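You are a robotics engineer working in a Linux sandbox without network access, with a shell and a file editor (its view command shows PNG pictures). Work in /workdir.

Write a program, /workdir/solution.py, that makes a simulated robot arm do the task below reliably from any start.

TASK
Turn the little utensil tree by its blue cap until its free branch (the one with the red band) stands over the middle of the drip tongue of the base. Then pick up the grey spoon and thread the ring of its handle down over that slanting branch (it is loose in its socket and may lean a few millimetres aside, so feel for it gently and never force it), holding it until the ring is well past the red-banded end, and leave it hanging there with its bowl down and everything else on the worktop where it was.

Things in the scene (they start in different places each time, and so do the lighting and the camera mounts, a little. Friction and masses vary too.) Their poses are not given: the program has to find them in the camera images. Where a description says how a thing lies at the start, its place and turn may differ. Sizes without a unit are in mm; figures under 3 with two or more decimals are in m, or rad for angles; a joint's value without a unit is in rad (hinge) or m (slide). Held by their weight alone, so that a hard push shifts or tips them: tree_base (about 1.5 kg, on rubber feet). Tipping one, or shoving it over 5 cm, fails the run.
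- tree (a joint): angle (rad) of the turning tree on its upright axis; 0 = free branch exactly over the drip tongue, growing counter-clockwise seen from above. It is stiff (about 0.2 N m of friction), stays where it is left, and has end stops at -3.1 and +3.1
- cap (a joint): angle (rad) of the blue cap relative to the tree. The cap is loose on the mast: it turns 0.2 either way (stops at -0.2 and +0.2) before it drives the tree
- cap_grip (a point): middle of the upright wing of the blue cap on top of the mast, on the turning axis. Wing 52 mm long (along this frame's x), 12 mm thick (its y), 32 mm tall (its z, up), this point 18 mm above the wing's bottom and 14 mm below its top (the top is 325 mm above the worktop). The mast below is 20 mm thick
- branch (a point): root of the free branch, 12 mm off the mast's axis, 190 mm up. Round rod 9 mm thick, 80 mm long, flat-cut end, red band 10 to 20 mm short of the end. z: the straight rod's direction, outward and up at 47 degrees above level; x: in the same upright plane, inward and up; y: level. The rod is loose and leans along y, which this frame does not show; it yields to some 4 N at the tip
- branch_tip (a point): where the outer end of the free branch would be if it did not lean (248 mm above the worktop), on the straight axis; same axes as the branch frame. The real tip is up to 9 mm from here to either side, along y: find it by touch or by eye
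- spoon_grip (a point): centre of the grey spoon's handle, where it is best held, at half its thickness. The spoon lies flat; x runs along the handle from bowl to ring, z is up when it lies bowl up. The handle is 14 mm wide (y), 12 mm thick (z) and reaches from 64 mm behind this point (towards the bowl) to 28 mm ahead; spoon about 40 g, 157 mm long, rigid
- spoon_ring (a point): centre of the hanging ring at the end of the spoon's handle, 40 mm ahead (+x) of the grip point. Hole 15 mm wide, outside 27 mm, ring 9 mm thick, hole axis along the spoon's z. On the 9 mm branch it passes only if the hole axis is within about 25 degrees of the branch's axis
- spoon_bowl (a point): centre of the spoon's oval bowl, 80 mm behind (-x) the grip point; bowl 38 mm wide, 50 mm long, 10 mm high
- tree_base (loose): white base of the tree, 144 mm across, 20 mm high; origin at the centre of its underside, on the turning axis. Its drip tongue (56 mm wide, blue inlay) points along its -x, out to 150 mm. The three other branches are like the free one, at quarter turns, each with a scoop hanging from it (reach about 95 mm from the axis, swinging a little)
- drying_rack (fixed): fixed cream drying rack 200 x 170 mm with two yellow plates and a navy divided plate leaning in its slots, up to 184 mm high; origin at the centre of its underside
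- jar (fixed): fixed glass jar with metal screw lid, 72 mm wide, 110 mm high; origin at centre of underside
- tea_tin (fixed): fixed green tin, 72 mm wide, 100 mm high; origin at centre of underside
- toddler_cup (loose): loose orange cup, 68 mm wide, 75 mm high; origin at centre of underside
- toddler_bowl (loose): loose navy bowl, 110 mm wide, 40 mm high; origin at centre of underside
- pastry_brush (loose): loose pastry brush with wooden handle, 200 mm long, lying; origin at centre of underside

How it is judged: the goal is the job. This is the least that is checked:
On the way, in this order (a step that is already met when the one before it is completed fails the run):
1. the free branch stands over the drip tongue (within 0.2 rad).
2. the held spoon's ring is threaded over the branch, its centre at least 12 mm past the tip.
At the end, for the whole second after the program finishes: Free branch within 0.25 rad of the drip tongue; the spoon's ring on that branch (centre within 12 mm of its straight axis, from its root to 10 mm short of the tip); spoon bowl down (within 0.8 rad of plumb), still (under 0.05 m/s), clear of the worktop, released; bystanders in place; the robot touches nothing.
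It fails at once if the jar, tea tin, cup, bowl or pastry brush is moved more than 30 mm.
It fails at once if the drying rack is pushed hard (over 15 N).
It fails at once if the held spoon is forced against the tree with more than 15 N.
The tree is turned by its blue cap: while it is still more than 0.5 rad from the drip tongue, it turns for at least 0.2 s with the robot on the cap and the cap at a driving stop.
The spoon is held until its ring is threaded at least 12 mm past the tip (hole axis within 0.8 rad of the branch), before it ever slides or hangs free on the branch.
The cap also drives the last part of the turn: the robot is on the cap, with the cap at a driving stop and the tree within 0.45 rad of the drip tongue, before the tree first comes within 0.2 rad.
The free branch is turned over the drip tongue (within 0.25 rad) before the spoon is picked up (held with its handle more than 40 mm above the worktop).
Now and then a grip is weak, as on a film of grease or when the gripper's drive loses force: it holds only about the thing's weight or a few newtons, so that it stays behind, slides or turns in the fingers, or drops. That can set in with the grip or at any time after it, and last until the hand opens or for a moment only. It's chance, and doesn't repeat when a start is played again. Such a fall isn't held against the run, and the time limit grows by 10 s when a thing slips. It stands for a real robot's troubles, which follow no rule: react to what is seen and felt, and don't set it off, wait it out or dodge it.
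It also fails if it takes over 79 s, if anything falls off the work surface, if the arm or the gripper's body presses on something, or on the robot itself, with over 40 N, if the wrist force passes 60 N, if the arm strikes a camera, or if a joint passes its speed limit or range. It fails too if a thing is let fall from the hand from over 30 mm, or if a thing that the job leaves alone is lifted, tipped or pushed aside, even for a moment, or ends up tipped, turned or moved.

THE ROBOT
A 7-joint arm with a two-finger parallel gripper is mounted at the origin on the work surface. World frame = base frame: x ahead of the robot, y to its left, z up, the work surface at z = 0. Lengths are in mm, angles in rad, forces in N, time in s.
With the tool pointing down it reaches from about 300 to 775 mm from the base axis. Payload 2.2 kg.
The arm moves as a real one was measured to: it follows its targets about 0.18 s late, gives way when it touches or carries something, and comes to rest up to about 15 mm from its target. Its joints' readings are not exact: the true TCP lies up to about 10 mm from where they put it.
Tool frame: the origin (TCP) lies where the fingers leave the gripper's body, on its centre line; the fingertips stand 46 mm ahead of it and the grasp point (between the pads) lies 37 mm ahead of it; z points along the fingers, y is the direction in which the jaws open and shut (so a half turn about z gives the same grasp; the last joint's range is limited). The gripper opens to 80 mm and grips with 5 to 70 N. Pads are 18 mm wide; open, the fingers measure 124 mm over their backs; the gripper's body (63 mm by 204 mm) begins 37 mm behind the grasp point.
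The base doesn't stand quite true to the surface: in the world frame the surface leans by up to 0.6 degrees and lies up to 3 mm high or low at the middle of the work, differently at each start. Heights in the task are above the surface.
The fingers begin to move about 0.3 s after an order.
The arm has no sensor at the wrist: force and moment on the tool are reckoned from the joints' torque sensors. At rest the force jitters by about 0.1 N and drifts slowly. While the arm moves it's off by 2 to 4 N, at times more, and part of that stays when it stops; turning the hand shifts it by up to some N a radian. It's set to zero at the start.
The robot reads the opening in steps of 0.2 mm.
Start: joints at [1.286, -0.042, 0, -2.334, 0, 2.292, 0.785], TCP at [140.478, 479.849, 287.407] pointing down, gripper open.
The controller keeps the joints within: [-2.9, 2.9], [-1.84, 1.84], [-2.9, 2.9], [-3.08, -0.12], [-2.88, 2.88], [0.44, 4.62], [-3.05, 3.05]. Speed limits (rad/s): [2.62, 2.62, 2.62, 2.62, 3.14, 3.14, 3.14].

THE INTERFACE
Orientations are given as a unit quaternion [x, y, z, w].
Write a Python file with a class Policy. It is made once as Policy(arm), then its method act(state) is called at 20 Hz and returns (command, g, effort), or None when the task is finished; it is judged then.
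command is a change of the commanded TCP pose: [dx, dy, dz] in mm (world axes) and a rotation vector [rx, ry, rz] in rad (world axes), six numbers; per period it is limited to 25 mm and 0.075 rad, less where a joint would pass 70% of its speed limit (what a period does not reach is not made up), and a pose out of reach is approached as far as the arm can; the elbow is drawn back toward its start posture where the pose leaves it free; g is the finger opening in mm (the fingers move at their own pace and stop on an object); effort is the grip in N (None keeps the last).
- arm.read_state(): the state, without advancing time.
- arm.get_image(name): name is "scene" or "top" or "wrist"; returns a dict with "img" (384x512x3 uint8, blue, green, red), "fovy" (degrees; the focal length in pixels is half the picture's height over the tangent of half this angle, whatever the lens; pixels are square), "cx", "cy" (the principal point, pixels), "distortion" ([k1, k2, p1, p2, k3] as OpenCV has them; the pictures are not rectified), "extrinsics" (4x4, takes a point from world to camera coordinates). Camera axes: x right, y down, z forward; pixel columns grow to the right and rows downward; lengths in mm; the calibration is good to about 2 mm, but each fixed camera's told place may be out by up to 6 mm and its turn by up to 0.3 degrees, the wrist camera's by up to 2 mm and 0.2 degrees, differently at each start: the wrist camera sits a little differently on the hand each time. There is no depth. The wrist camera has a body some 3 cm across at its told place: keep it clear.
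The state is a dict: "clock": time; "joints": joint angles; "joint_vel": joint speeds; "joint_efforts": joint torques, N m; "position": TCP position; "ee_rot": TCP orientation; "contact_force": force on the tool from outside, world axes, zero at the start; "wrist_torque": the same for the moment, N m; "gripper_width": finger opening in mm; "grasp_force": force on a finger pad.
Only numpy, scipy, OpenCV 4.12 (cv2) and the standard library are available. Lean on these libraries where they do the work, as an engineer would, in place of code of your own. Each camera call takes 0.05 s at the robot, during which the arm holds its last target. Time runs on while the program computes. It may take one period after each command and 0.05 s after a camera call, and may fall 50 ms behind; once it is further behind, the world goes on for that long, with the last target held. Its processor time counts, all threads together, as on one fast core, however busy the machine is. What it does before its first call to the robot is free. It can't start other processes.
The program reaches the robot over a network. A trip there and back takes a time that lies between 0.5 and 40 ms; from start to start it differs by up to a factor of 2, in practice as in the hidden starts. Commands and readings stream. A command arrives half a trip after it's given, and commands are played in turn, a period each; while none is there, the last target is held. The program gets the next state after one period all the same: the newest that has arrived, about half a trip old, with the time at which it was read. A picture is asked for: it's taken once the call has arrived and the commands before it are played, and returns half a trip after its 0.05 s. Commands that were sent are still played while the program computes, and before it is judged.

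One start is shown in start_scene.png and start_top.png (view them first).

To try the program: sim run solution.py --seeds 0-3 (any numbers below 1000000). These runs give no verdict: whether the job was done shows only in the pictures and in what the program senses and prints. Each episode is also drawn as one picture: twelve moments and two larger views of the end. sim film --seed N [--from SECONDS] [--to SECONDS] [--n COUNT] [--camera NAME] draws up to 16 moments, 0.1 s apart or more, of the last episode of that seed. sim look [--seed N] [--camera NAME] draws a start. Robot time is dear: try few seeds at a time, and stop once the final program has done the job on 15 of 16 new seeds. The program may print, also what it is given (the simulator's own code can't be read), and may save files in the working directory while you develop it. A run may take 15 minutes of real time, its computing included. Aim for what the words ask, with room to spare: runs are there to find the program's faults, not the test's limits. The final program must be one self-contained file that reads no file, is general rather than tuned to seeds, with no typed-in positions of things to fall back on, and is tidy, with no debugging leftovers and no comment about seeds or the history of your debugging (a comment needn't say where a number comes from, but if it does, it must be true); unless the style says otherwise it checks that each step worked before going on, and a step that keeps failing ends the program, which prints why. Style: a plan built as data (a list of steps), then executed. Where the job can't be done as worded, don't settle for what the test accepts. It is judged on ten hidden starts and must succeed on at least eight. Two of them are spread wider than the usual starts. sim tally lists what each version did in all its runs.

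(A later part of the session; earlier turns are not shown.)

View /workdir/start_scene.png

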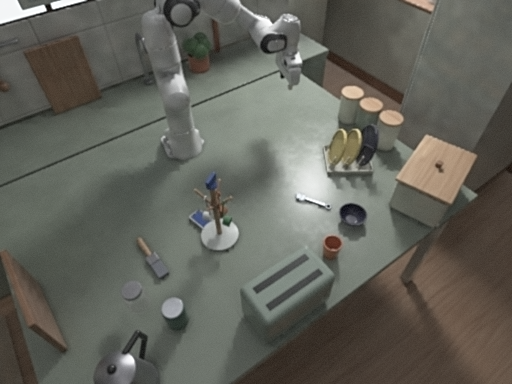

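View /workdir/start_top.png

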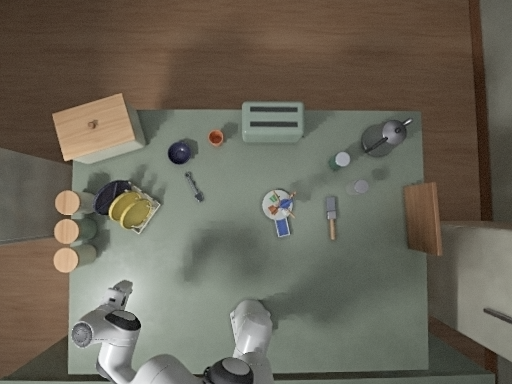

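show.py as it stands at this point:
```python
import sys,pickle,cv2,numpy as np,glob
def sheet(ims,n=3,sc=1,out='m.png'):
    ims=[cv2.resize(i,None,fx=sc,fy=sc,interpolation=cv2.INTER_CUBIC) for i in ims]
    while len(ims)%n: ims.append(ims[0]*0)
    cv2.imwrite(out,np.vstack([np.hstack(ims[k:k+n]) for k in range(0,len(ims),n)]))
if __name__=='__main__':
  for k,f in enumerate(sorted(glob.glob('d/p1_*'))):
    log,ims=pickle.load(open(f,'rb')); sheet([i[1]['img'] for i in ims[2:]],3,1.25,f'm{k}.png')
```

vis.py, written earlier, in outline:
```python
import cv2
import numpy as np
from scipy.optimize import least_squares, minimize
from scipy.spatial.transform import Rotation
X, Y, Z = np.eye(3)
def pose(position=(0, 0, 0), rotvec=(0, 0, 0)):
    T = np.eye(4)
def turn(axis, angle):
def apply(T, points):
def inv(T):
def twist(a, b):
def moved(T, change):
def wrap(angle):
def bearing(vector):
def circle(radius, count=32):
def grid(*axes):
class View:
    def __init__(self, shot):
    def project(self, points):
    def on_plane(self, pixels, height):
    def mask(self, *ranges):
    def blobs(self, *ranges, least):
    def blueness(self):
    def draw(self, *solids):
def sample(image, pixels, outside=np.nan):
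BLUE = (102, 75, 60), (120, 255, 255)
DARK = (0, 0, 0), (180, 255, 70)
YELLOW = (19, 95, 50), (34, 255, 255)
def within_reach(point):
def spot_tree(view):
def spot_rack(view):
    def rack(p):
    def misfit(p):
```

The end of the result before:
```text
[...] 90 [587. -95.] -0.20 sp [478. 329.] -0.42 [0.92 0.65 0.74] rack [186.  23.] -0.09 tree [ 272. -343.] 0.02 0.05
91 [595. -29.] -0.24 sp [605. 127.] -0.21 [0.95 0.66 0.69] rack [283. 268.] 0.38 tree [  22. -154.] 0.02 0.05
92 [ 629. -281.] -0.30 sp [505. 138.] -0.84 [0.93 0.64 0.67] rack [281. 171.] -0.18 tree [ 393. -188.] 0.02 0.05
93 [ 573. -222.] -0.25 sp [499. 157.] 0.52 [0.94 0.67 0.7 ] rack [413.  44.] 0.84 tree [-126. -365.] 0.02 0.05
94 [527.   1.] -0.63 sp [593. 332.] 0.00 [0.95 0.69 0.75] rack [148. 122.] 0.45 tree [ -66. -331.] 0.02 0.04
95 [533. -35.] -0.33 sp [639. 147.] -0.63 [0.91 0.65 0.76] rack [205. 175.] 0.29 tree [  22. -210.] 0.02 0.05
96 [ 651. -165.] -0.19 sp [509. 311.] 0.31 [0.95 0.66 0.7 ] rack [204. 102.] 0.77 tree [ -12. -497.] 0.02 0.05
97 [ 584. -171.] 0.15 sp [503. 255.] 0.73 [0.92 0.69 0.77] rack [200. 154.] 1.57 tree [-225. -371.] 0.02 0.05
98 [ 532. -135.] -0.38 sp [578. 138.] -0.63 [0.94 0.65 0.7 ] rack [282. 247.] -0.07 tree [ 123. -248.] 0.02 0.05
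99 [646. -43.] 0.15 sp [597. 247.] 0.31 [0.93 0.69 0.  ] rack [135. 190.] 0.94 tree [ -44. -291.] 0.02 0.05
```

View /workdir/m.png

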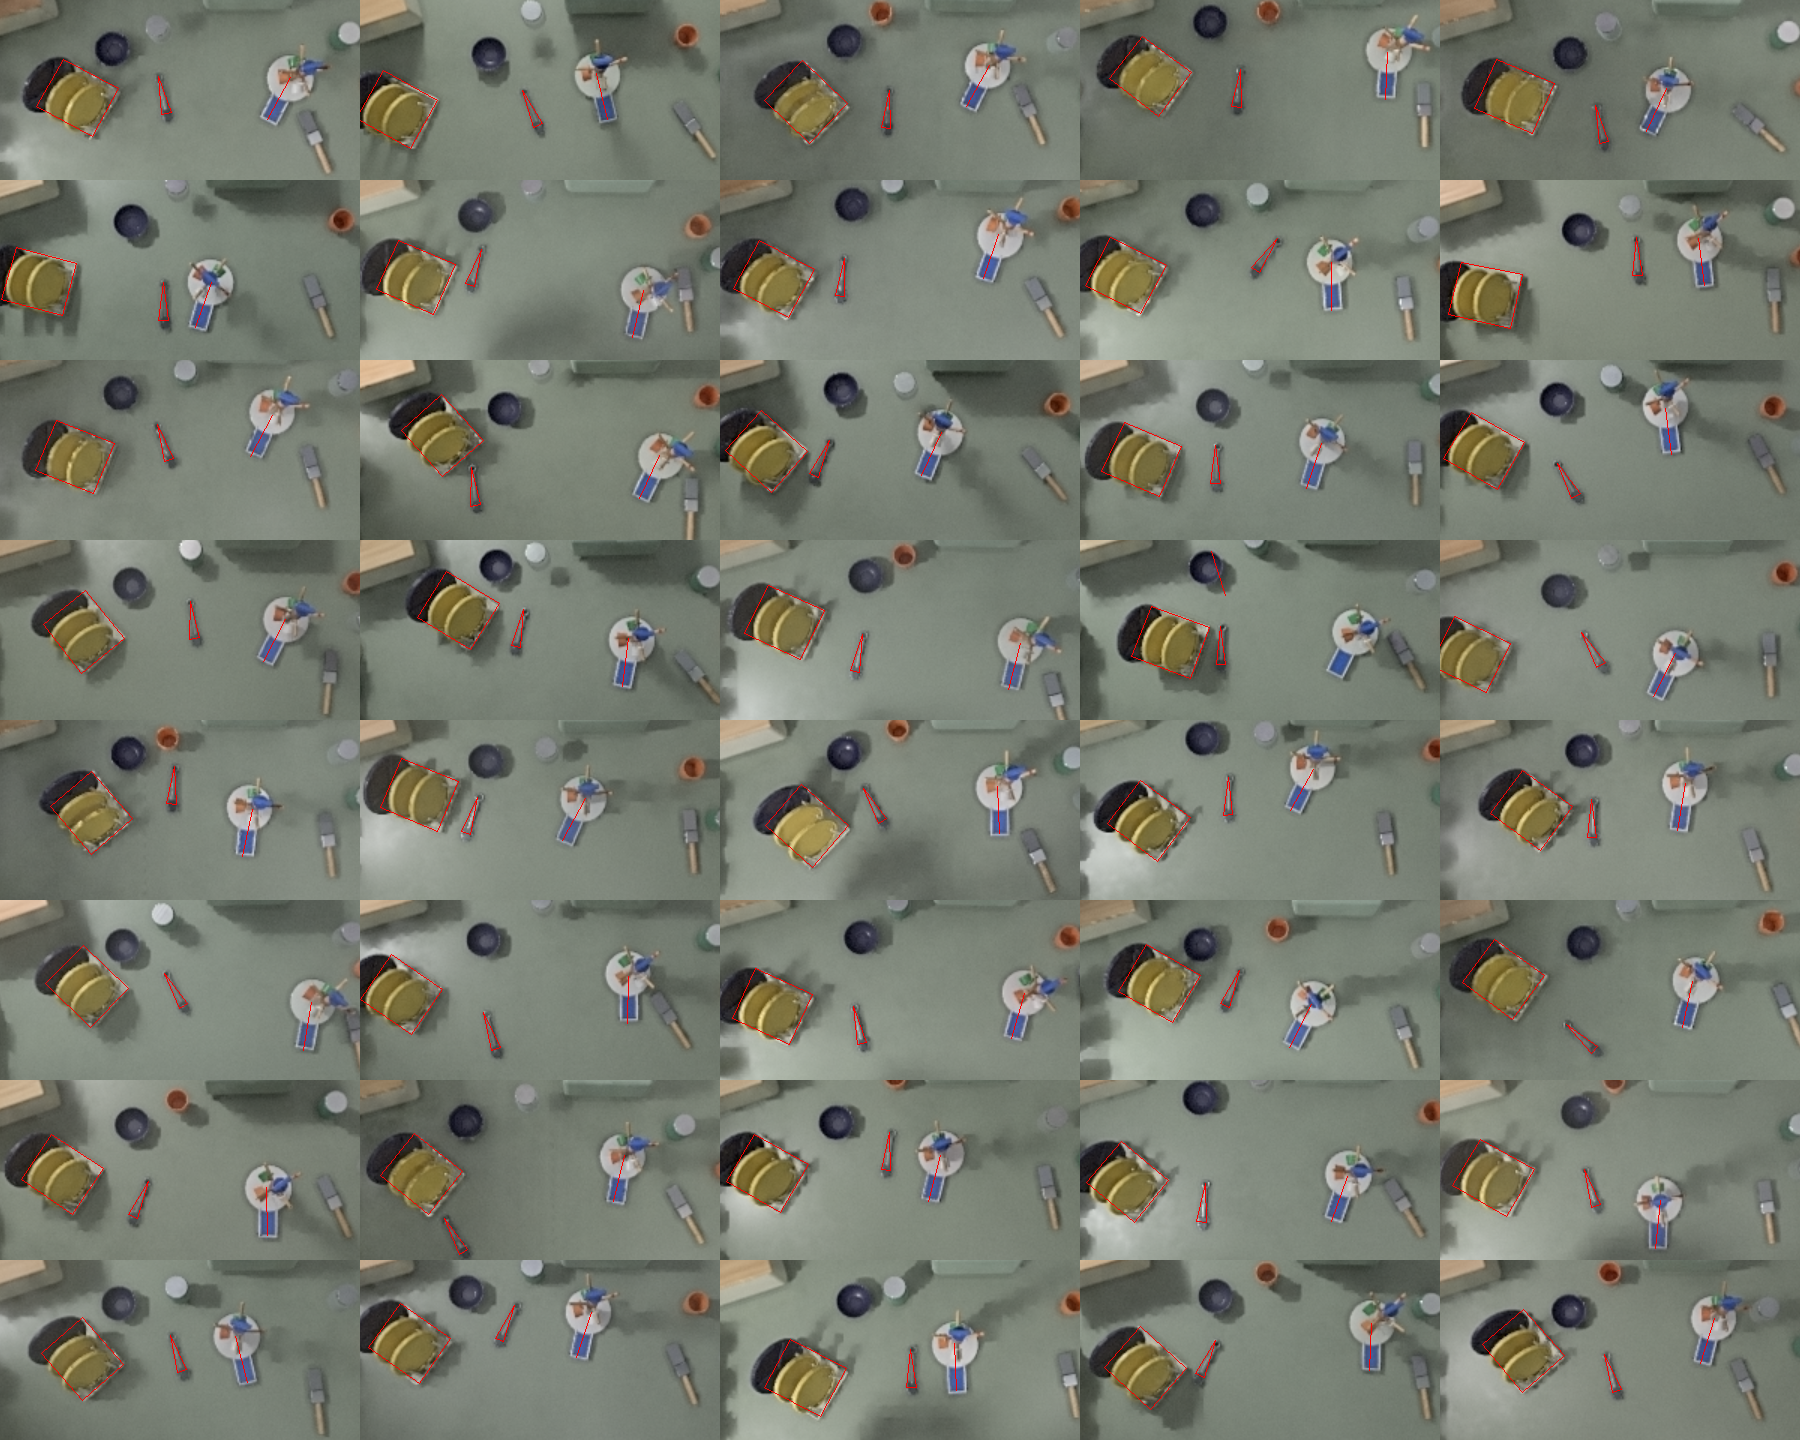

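```bash
cd /workdir; python3 -c "
import cv2
from show import sheet
sheet([cv2.imread(f'd/top_{s}.png')[130:260,100:300] for s in (80,49,54,67,12,70,94,63,82,37,68,20)],3,3)"
```

View /workdir/m.png

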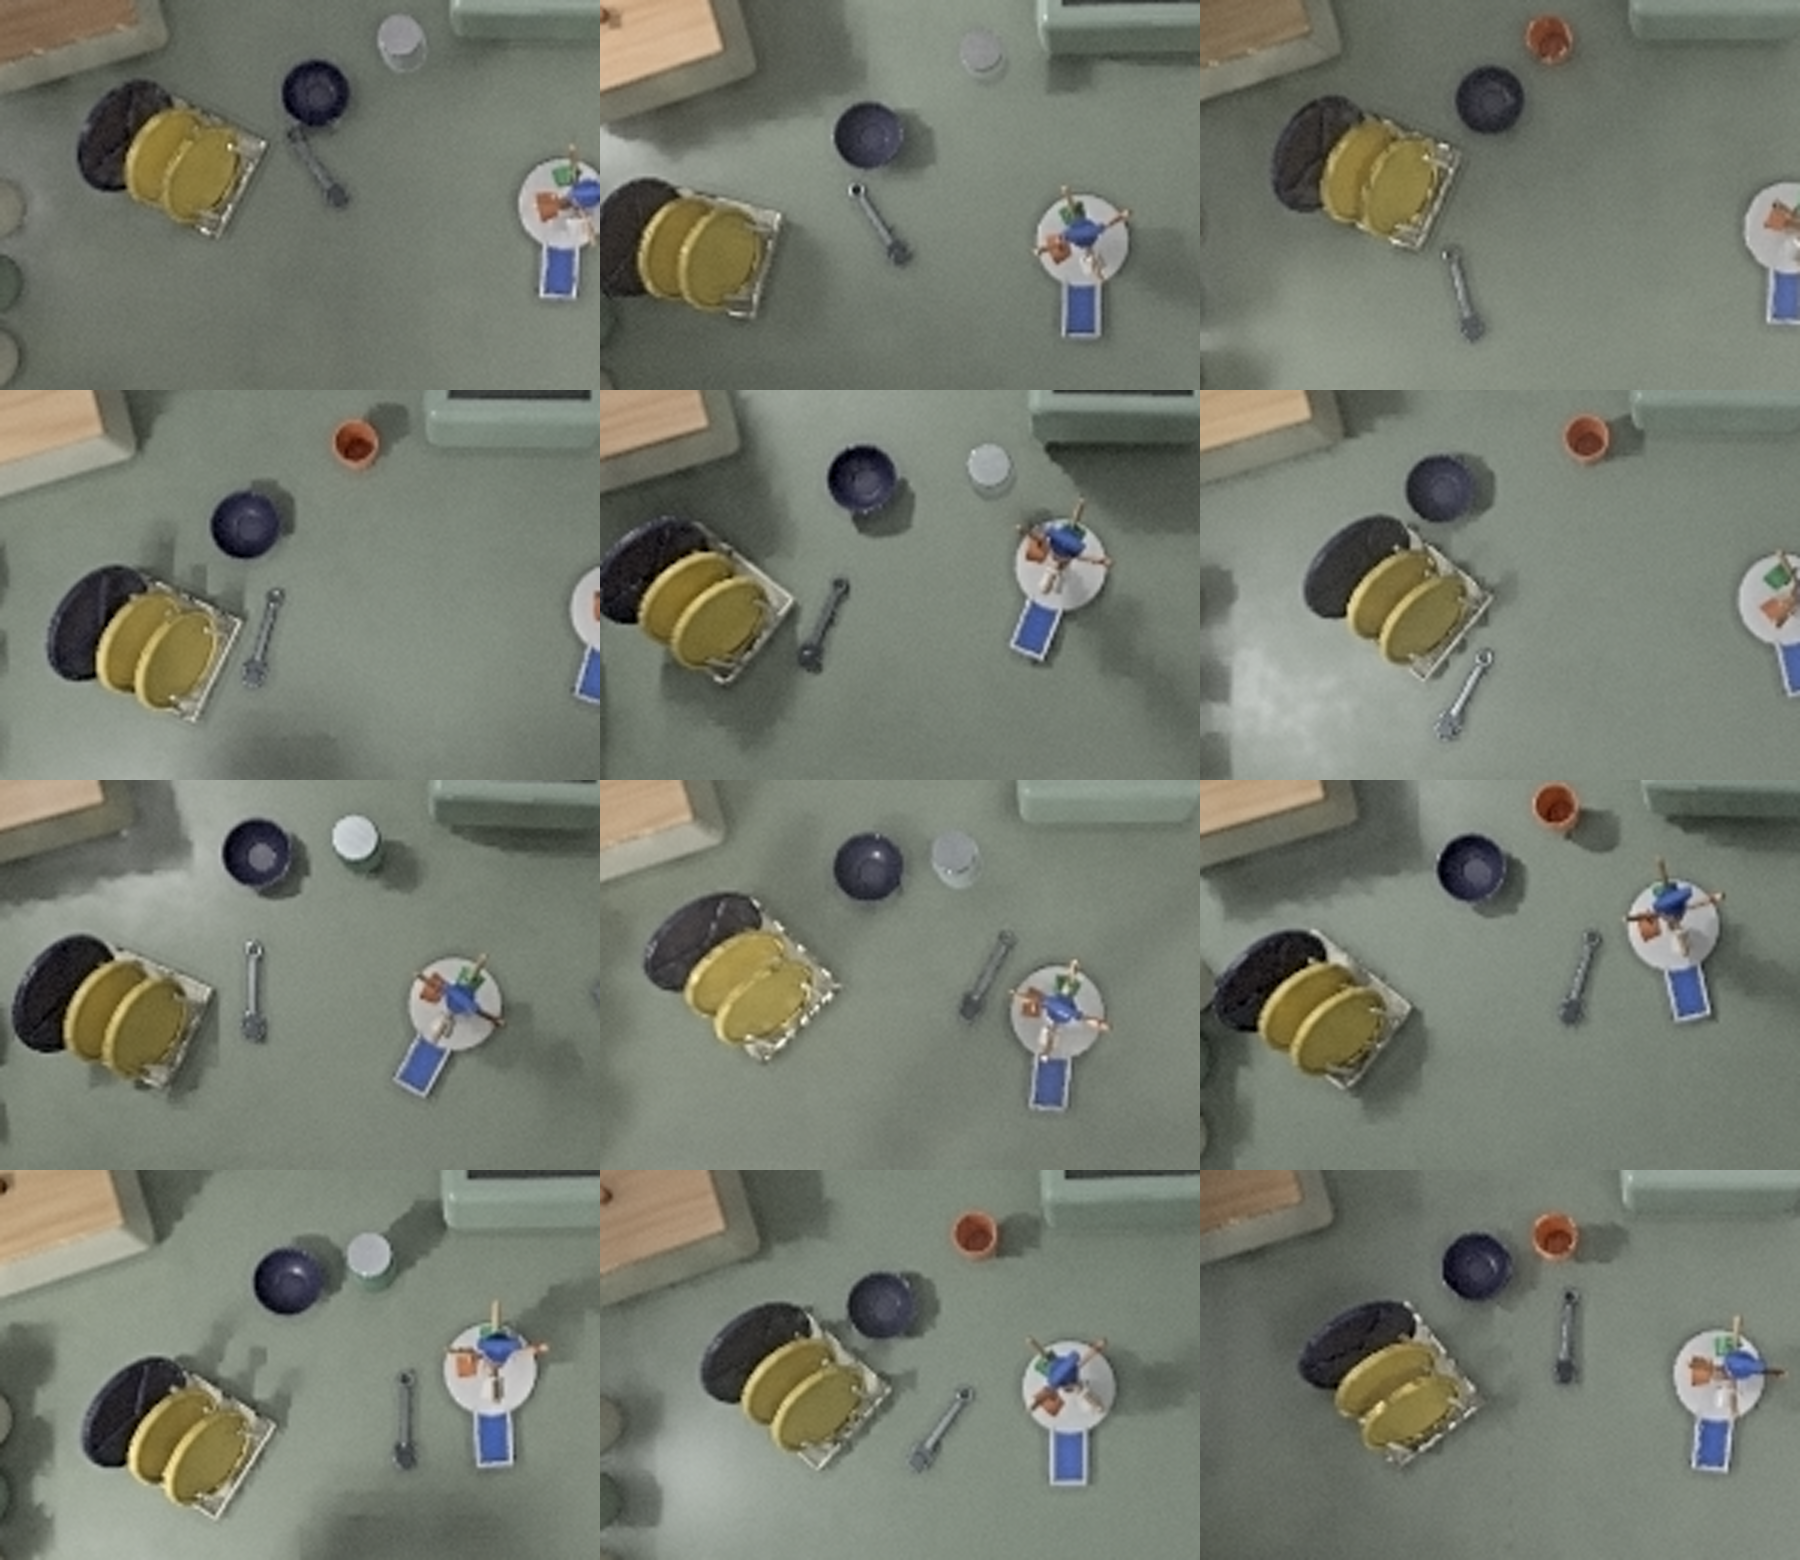

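```bash
cd /workdir; cat > fit.py <<'E'
from vis import *

def cylinder(radius, start, end, count=20):
    return np.r_[circle(radius, count) + start * Z, circle(radius, count) + end * Z]


def rounded(points, radius):
    """Points whose hull is the hull of the given ones, padded all round."""
    ball = np.r_[circle(1, 8), circle(0.707, 8) + 0.707 * Z, circle(0.707, 8) - 0.707 * Z, [Z, -Z]]
    return (np.asarray(points)[:, None] + radius * ball).reshape(-1, 3)


def outline(view, solids, hidden_by):
    """Samples of the solids' joint silhouette: two vertex numbers, the share of the second, the outward normal."""
    starts = np.cumsum([0] + [len(s) for s in solids])
    pixels = view.project(np.vstack(solids))
    first, second = [], []
    for a, b in zip(starts, starts[1:]):
        hull = a + cv2.convexHull(np.float32(pixels[a:b]), returnPoints=False).ravel()
        first.append(hull)
        second.append(np.roll(hull, -1))
    first, second = np.concatenate(first), np.concatenate(second)
    sides = pixels[second] - pixels[first]
    ends = np.cumsum(np.linalg.norm(sides, axis=1))
    along = np.arange(0.5, ends[-1], 3.0)
    side = np.searchsorted(ends, along)
    length = np.linalg.norm(sides[side], axis=1)
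    share = (1 - (ends[side] - along) / length)[:, None]
    normal = sides[side][:, ::-1] * (1, -1) / length[:, None]
    at = pixels[first[side]] + share * sides[side]
    outside = (at + 3 * normal)[:, None]
    free = sample(view.draw(*solids, *hidden_by), outside, 255)[:, 0] < 60
    return first[side][free], second[side][free], share[free], normal[free]


def find_edges(cue, at, normal, reach):
    """Distance along each normal to where the cue falls most steeply, and that slope."""
    steps = np.arange(-reach - 1, reach + 2)
    profile = sample(cue, at[:, None] + steps[:, None] * normal[:, None])
    slope = np.nan_to_num(profile[:, :-2] - profile[:, 2:]) / 2
    best = np.argmax((slope * (1 - 0.5 * (steps[1:-1] / reach) ** 2))[:, 1:-1], axis=1) + 1
    left, peak, right = (slope[np.arange(len(at)), best + k] for k in (-1, 0, 1))
    shift = np.clip((right - left) / np.maximum(2 * (2 * peak - left - right), 1e-6), -0.5, 0.5)
    return steps[1:-1][best] + shift, peak


def fit(model, guess, spread, views, reaches, dbg=None):
    """Fit a model's outlines to colour edges.

    model(values, view) gives a list of parts: (cue name, solids, solids that may hide them).
    Each value is held near its guess by its spread.
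    Returns the values and, for each part, the share of its outline that lies on an edge.
    """
    guess, spread = np.asarray(guess, float), np.asarray(spread, float)
    values = guess

    def vertices(values, view):
        return view.project(np.vstack([solid for _, solids, _ in model(values, view) for solid in solids]))

    for reach in reaches:
        nudges = values + np.diag(spread) / 100
        rates, gaps, parts, found = [], [], [], []
        for view in views:
            pixels = vertices(values, view)
            change = 100 * (np.array([vertices(v, view) for v in nudges]) - pixels)
            start = 0
            for number, (cue, solids, hidden_by) in enumerate(model(values, view)):
                first, second, share, normal = outline(view, solids, hidden_by)
                first, second = first + start, second + start
                start += sum(map(len, solids))
                if len(first):
                    at = (1 - share) * pixels[first] + share * pixels[second]
                    gap, slope = find_edges(view.cue(cue), at, normal, reach)
                    rates.append(np.sum(((1 - share) * change[:, first] + share * change[:, second]) * normal, axis=2).T)
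                    gaps.append(gap)
                    found.append(slope > 1)
                    parts.append(np.full(len(gap), number))
                    if dbg is not None and reach == reaches[-1]: dbg.append((view, at, at + gap[:, None] * normal, slope > 1))
        if not gaps:
            return values, np.zeros(len(model(values, views[0])))
        rates, gaps, parts, found = map(np.concatenate, (rates, gaps, parts, found))
        offset, scale = (values - guess) / spread, max(reach / 5, 0.8)

        def residuals(step):
            miss = (rates[found] @ step - gaps[found]) / scale
            return np.r_[np.sign(miss) * np.sqrt(np.log1p(miss ** 2)) / 3, offset + step]

        step = least_squares(residuals, np.zeros(len(values)), method="lm", ftol=1e-3).x
        values = values + step * spread
    on_edge = found & (abs(rates @ step - gaps) < 2)
    count = len(model(values, views[0]))
    return values, np.bincount(parts, on_edge, count) / np.maximum(np.bincount(parts, None, count), 10)


CUES = {"blue": (0.4, -0.2, -0.2), "wood": (-0.4, 0, 0.4), "red": (0.1, -0.4, 0.3), "white": (0.2, 0, 0.1)}
def cue(self, name):
    if not hasattr(self,'cues'): self.cues={}
    if name not in self.cues:
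        if name=='grey': self.cues[name]=self.blueness()*130
        else: self.cues[name] = cv2.GaussianBlur(self.bgr @ np.float32(CUES[name]), (0, 0), 0.8)
    return self.cues[name]
View.cue=cue
def overlay(dbg,sc=2):
    ims={}
    for v,a,b,ok in dbg:
        im=ims.setdefault(id(v),cv2.resize(v.bgr,None,fx=sc,fy=sc,interpolation=cv2.INTER_CUBIC))
        for p,q,o in zip(a,b,ok):
            if o: cv2.circle(im,tuple(np.int32((q+.5)*sc)),1,(0,255,0),-1)
            cv2.circle(im,tuple(np.int32((p+.5)*sc)),1,(0,0,255),-1)
    return list(ims.values())
E
cat > a11.py <<'E'
from fit import *; import pickle,glob,time; from show import sheet
np.set_printoptions(precision=3,suppress=True,linewidth=170)
SL=np.radians(47)
BR=pose((-12,0,190),-Y*(np.pi/2-SL))
out=[]
for f in sorted(glob.glob('d/p1_*')):
    ims=pickle.load(open(f,'rb'))[1]; b=spot_tree(View(ims[0][1])); V=[View(ims[i][1]) for i in (5,6,9)]
    if b is None: print('none')
    def model(p,v):
        x,y,z,tx,ty,yaw,ang,cap,lean,mx,my,dr,dz,rr,L,i0,i1,iw,iz=p
        T=pose((x,y,z+311),(tx,ty,0))@pose(-311*Z); T[:3,3]+=mx*v.camera[:3,0]+my*np.cross(v.camera[:3,0],Z)
        C=T@turn(Z,cap); wing=apply(C,rounded(grid([-26+rr,26-rr],[-6+rr,6-rr],[293+rr,325-rr]),rr)); disc=apply(C,cylinder(dr,dz,293))
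        rods=[apply(T@turn(Z,ang+k*np.pi/2)@BR,rounded([25*Z,L*Z],4.5)) for k in (1,2,3)]
        F=T@turn(Z,ang)@BR@turn(X,lean); rods.append(apply(F,cylinder(4.5,25,80)))
        B=T@turn(Z,yaw); hub=apply(T,cylinder(20,0,215))
        return [('blue',[wing,disc],[]),('wood',rods,[wing,disc,hub]),('red',[apply(F,cylinder(4.5,60,70))],[wing,disc]),('blue',[apply(B,grid([-i0,-i1],[-iw,iw],[iz]))],[wing,disc,*rods,apply(B,cylinder(76,0,20))]),('white',[apply(B,cylinder(72,15,20,40))],[wing,disc,*rods,apply(B,grid([-50,-150],[-30,30],[10]))])]
    c=V[1].on_plane(V[1].blobs(BLUE,least=500)[0].mean(0),308)[0]
    red=V[0].on_plane(V[0].blobs(((170,130,50),(180,255,255)),((0,130,50),(3,255,255)),least=30)[0].mean(0),237.5)[0]; ang=bearing(c-red)
    g=[c[0],c[1],0,0,0,bearing(b[:3,0]),ang,ang,0,0,0,17,287,2,80,70,145,23,8]; sp=[10,10,5,.01,.01,.1,.2,.3,.1,1.5,1.5,3,5,1,5,1,3,3,1]
    dbg=[];t=time.time(); p,q=fit(model,g,sp,V,(24,16,10,6,5,4),dbg); print(np.array(g),'\n',p,q,time.time()-t); out+=overlay(dbg)
sheet(out,3,.65)
E
OMP_NUM_THREADS=1 python3 a11.py
```

View /workdir/m.png

```text
[607.82  -44.627   0.      0.      0.     -0.431   1.459   1.459   0.      0.      0.     17.    287.      2.     80.     70.    145.     23.      8.   ] 
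 [606.266 -45.977  -2.003  -0.011  -0.01   -0.451   1.494   1.657  -0.007   0.1     1.516  19.42  288.889   0.497  78.064  69.998 148.2    22.289   8.043] [0.863 0.673 0.647 0.659 0.45 ] 0.327808141708374
[ 540.621 -252.3      0.       0.       0.      -0.474    0.754    0.754    0.       0.       0.      17.     287.       2.      80.      70.     145.      23.
    8.   ] 
 [ 539.723 -253.292    4.46    -0.015   -0.003   -0.524    0.821    0.97    -0.083    0.443    0.072   17.734  284.569    4.712   73.502   69.998  142.887   21.203
    8.061] [0.907 0.742 0.688 0.46  0.319] 0.3331749439239502
```

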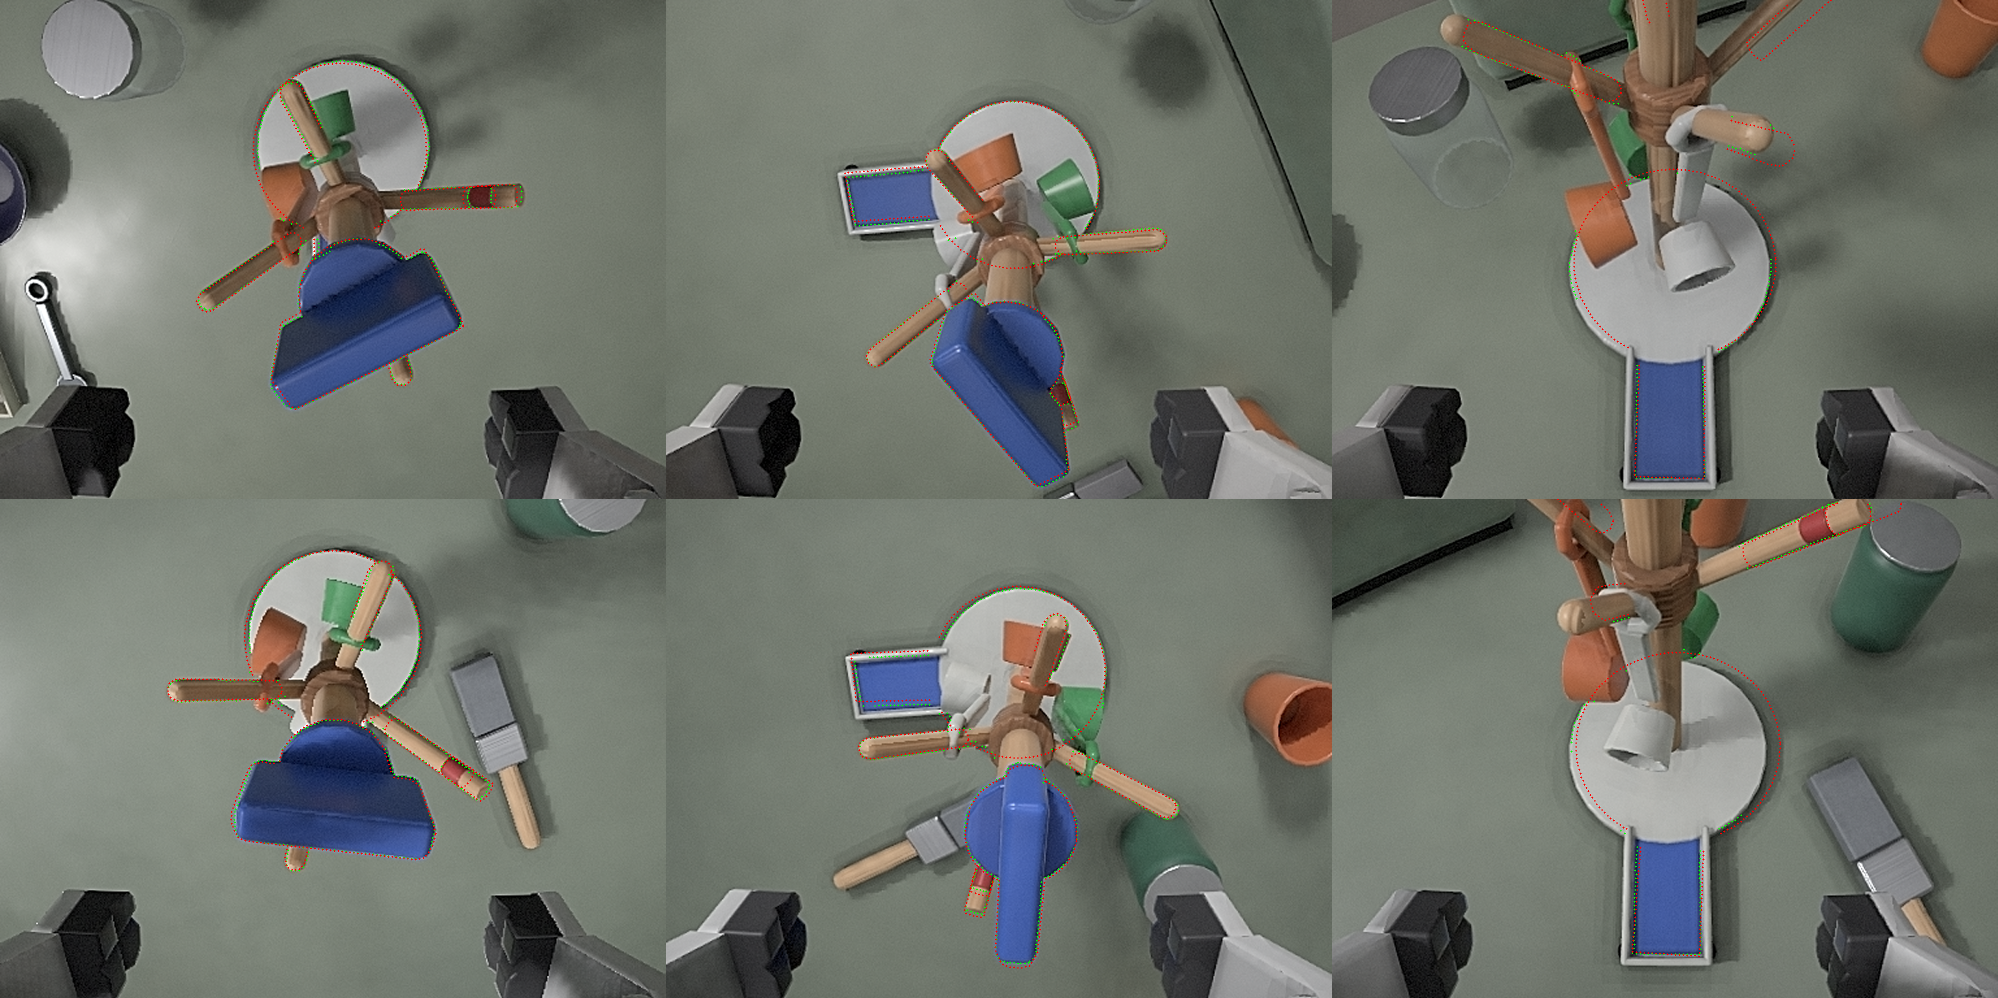

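```bash
cd /workdir; sed -i 's/for i in (5,6,9)/for i in (5,6,4)/; s/(24,16,10,6,5,4)/(24,16,10,6,5,4,4,4,4)/' a11.py;  sed -i 's/sheet(out,3,.65)/sheet([o[50:,200:900] for o in out],3,.9)/' a11.py; OMP_NUM_THREADS=1 python3 a11.py
```

View /workdir/m.png

```text
[607.82  -44.627   0.      0.      0.     -0.431   1.459   1.459   0.      0.      0.     17.    287.      2.     80.     70.    145.     23.      8.   ] 
 [606.903 -45.33    4.406  -0.018  -0.002  -0.423   1.495   1.666  -0.012   0.166  -0.783  18.353 286.583   3.066  75.535  69.999 143.275  21.851   7.948] [0.932 0.862 0.691 0.985 0.666] 0.5037248134613037
[ 540.621 -252.3      0.       0.       0.      -0.474    0.754    0.754    0.       0.       0.      17.     287.       2.      80.      70.     145.      23.
    8.   ] 
 [ 539.32  -253.18    -0.545   -0.021   -0.009   -0.467    0.821    0.972   -0.088    0.751    1.659   18.383  286.372    2.995   75.713   70.     143.495   21.716
    7.917] [0.905 0.871 0.719 1.    0.711] 0.4915618896484375
```

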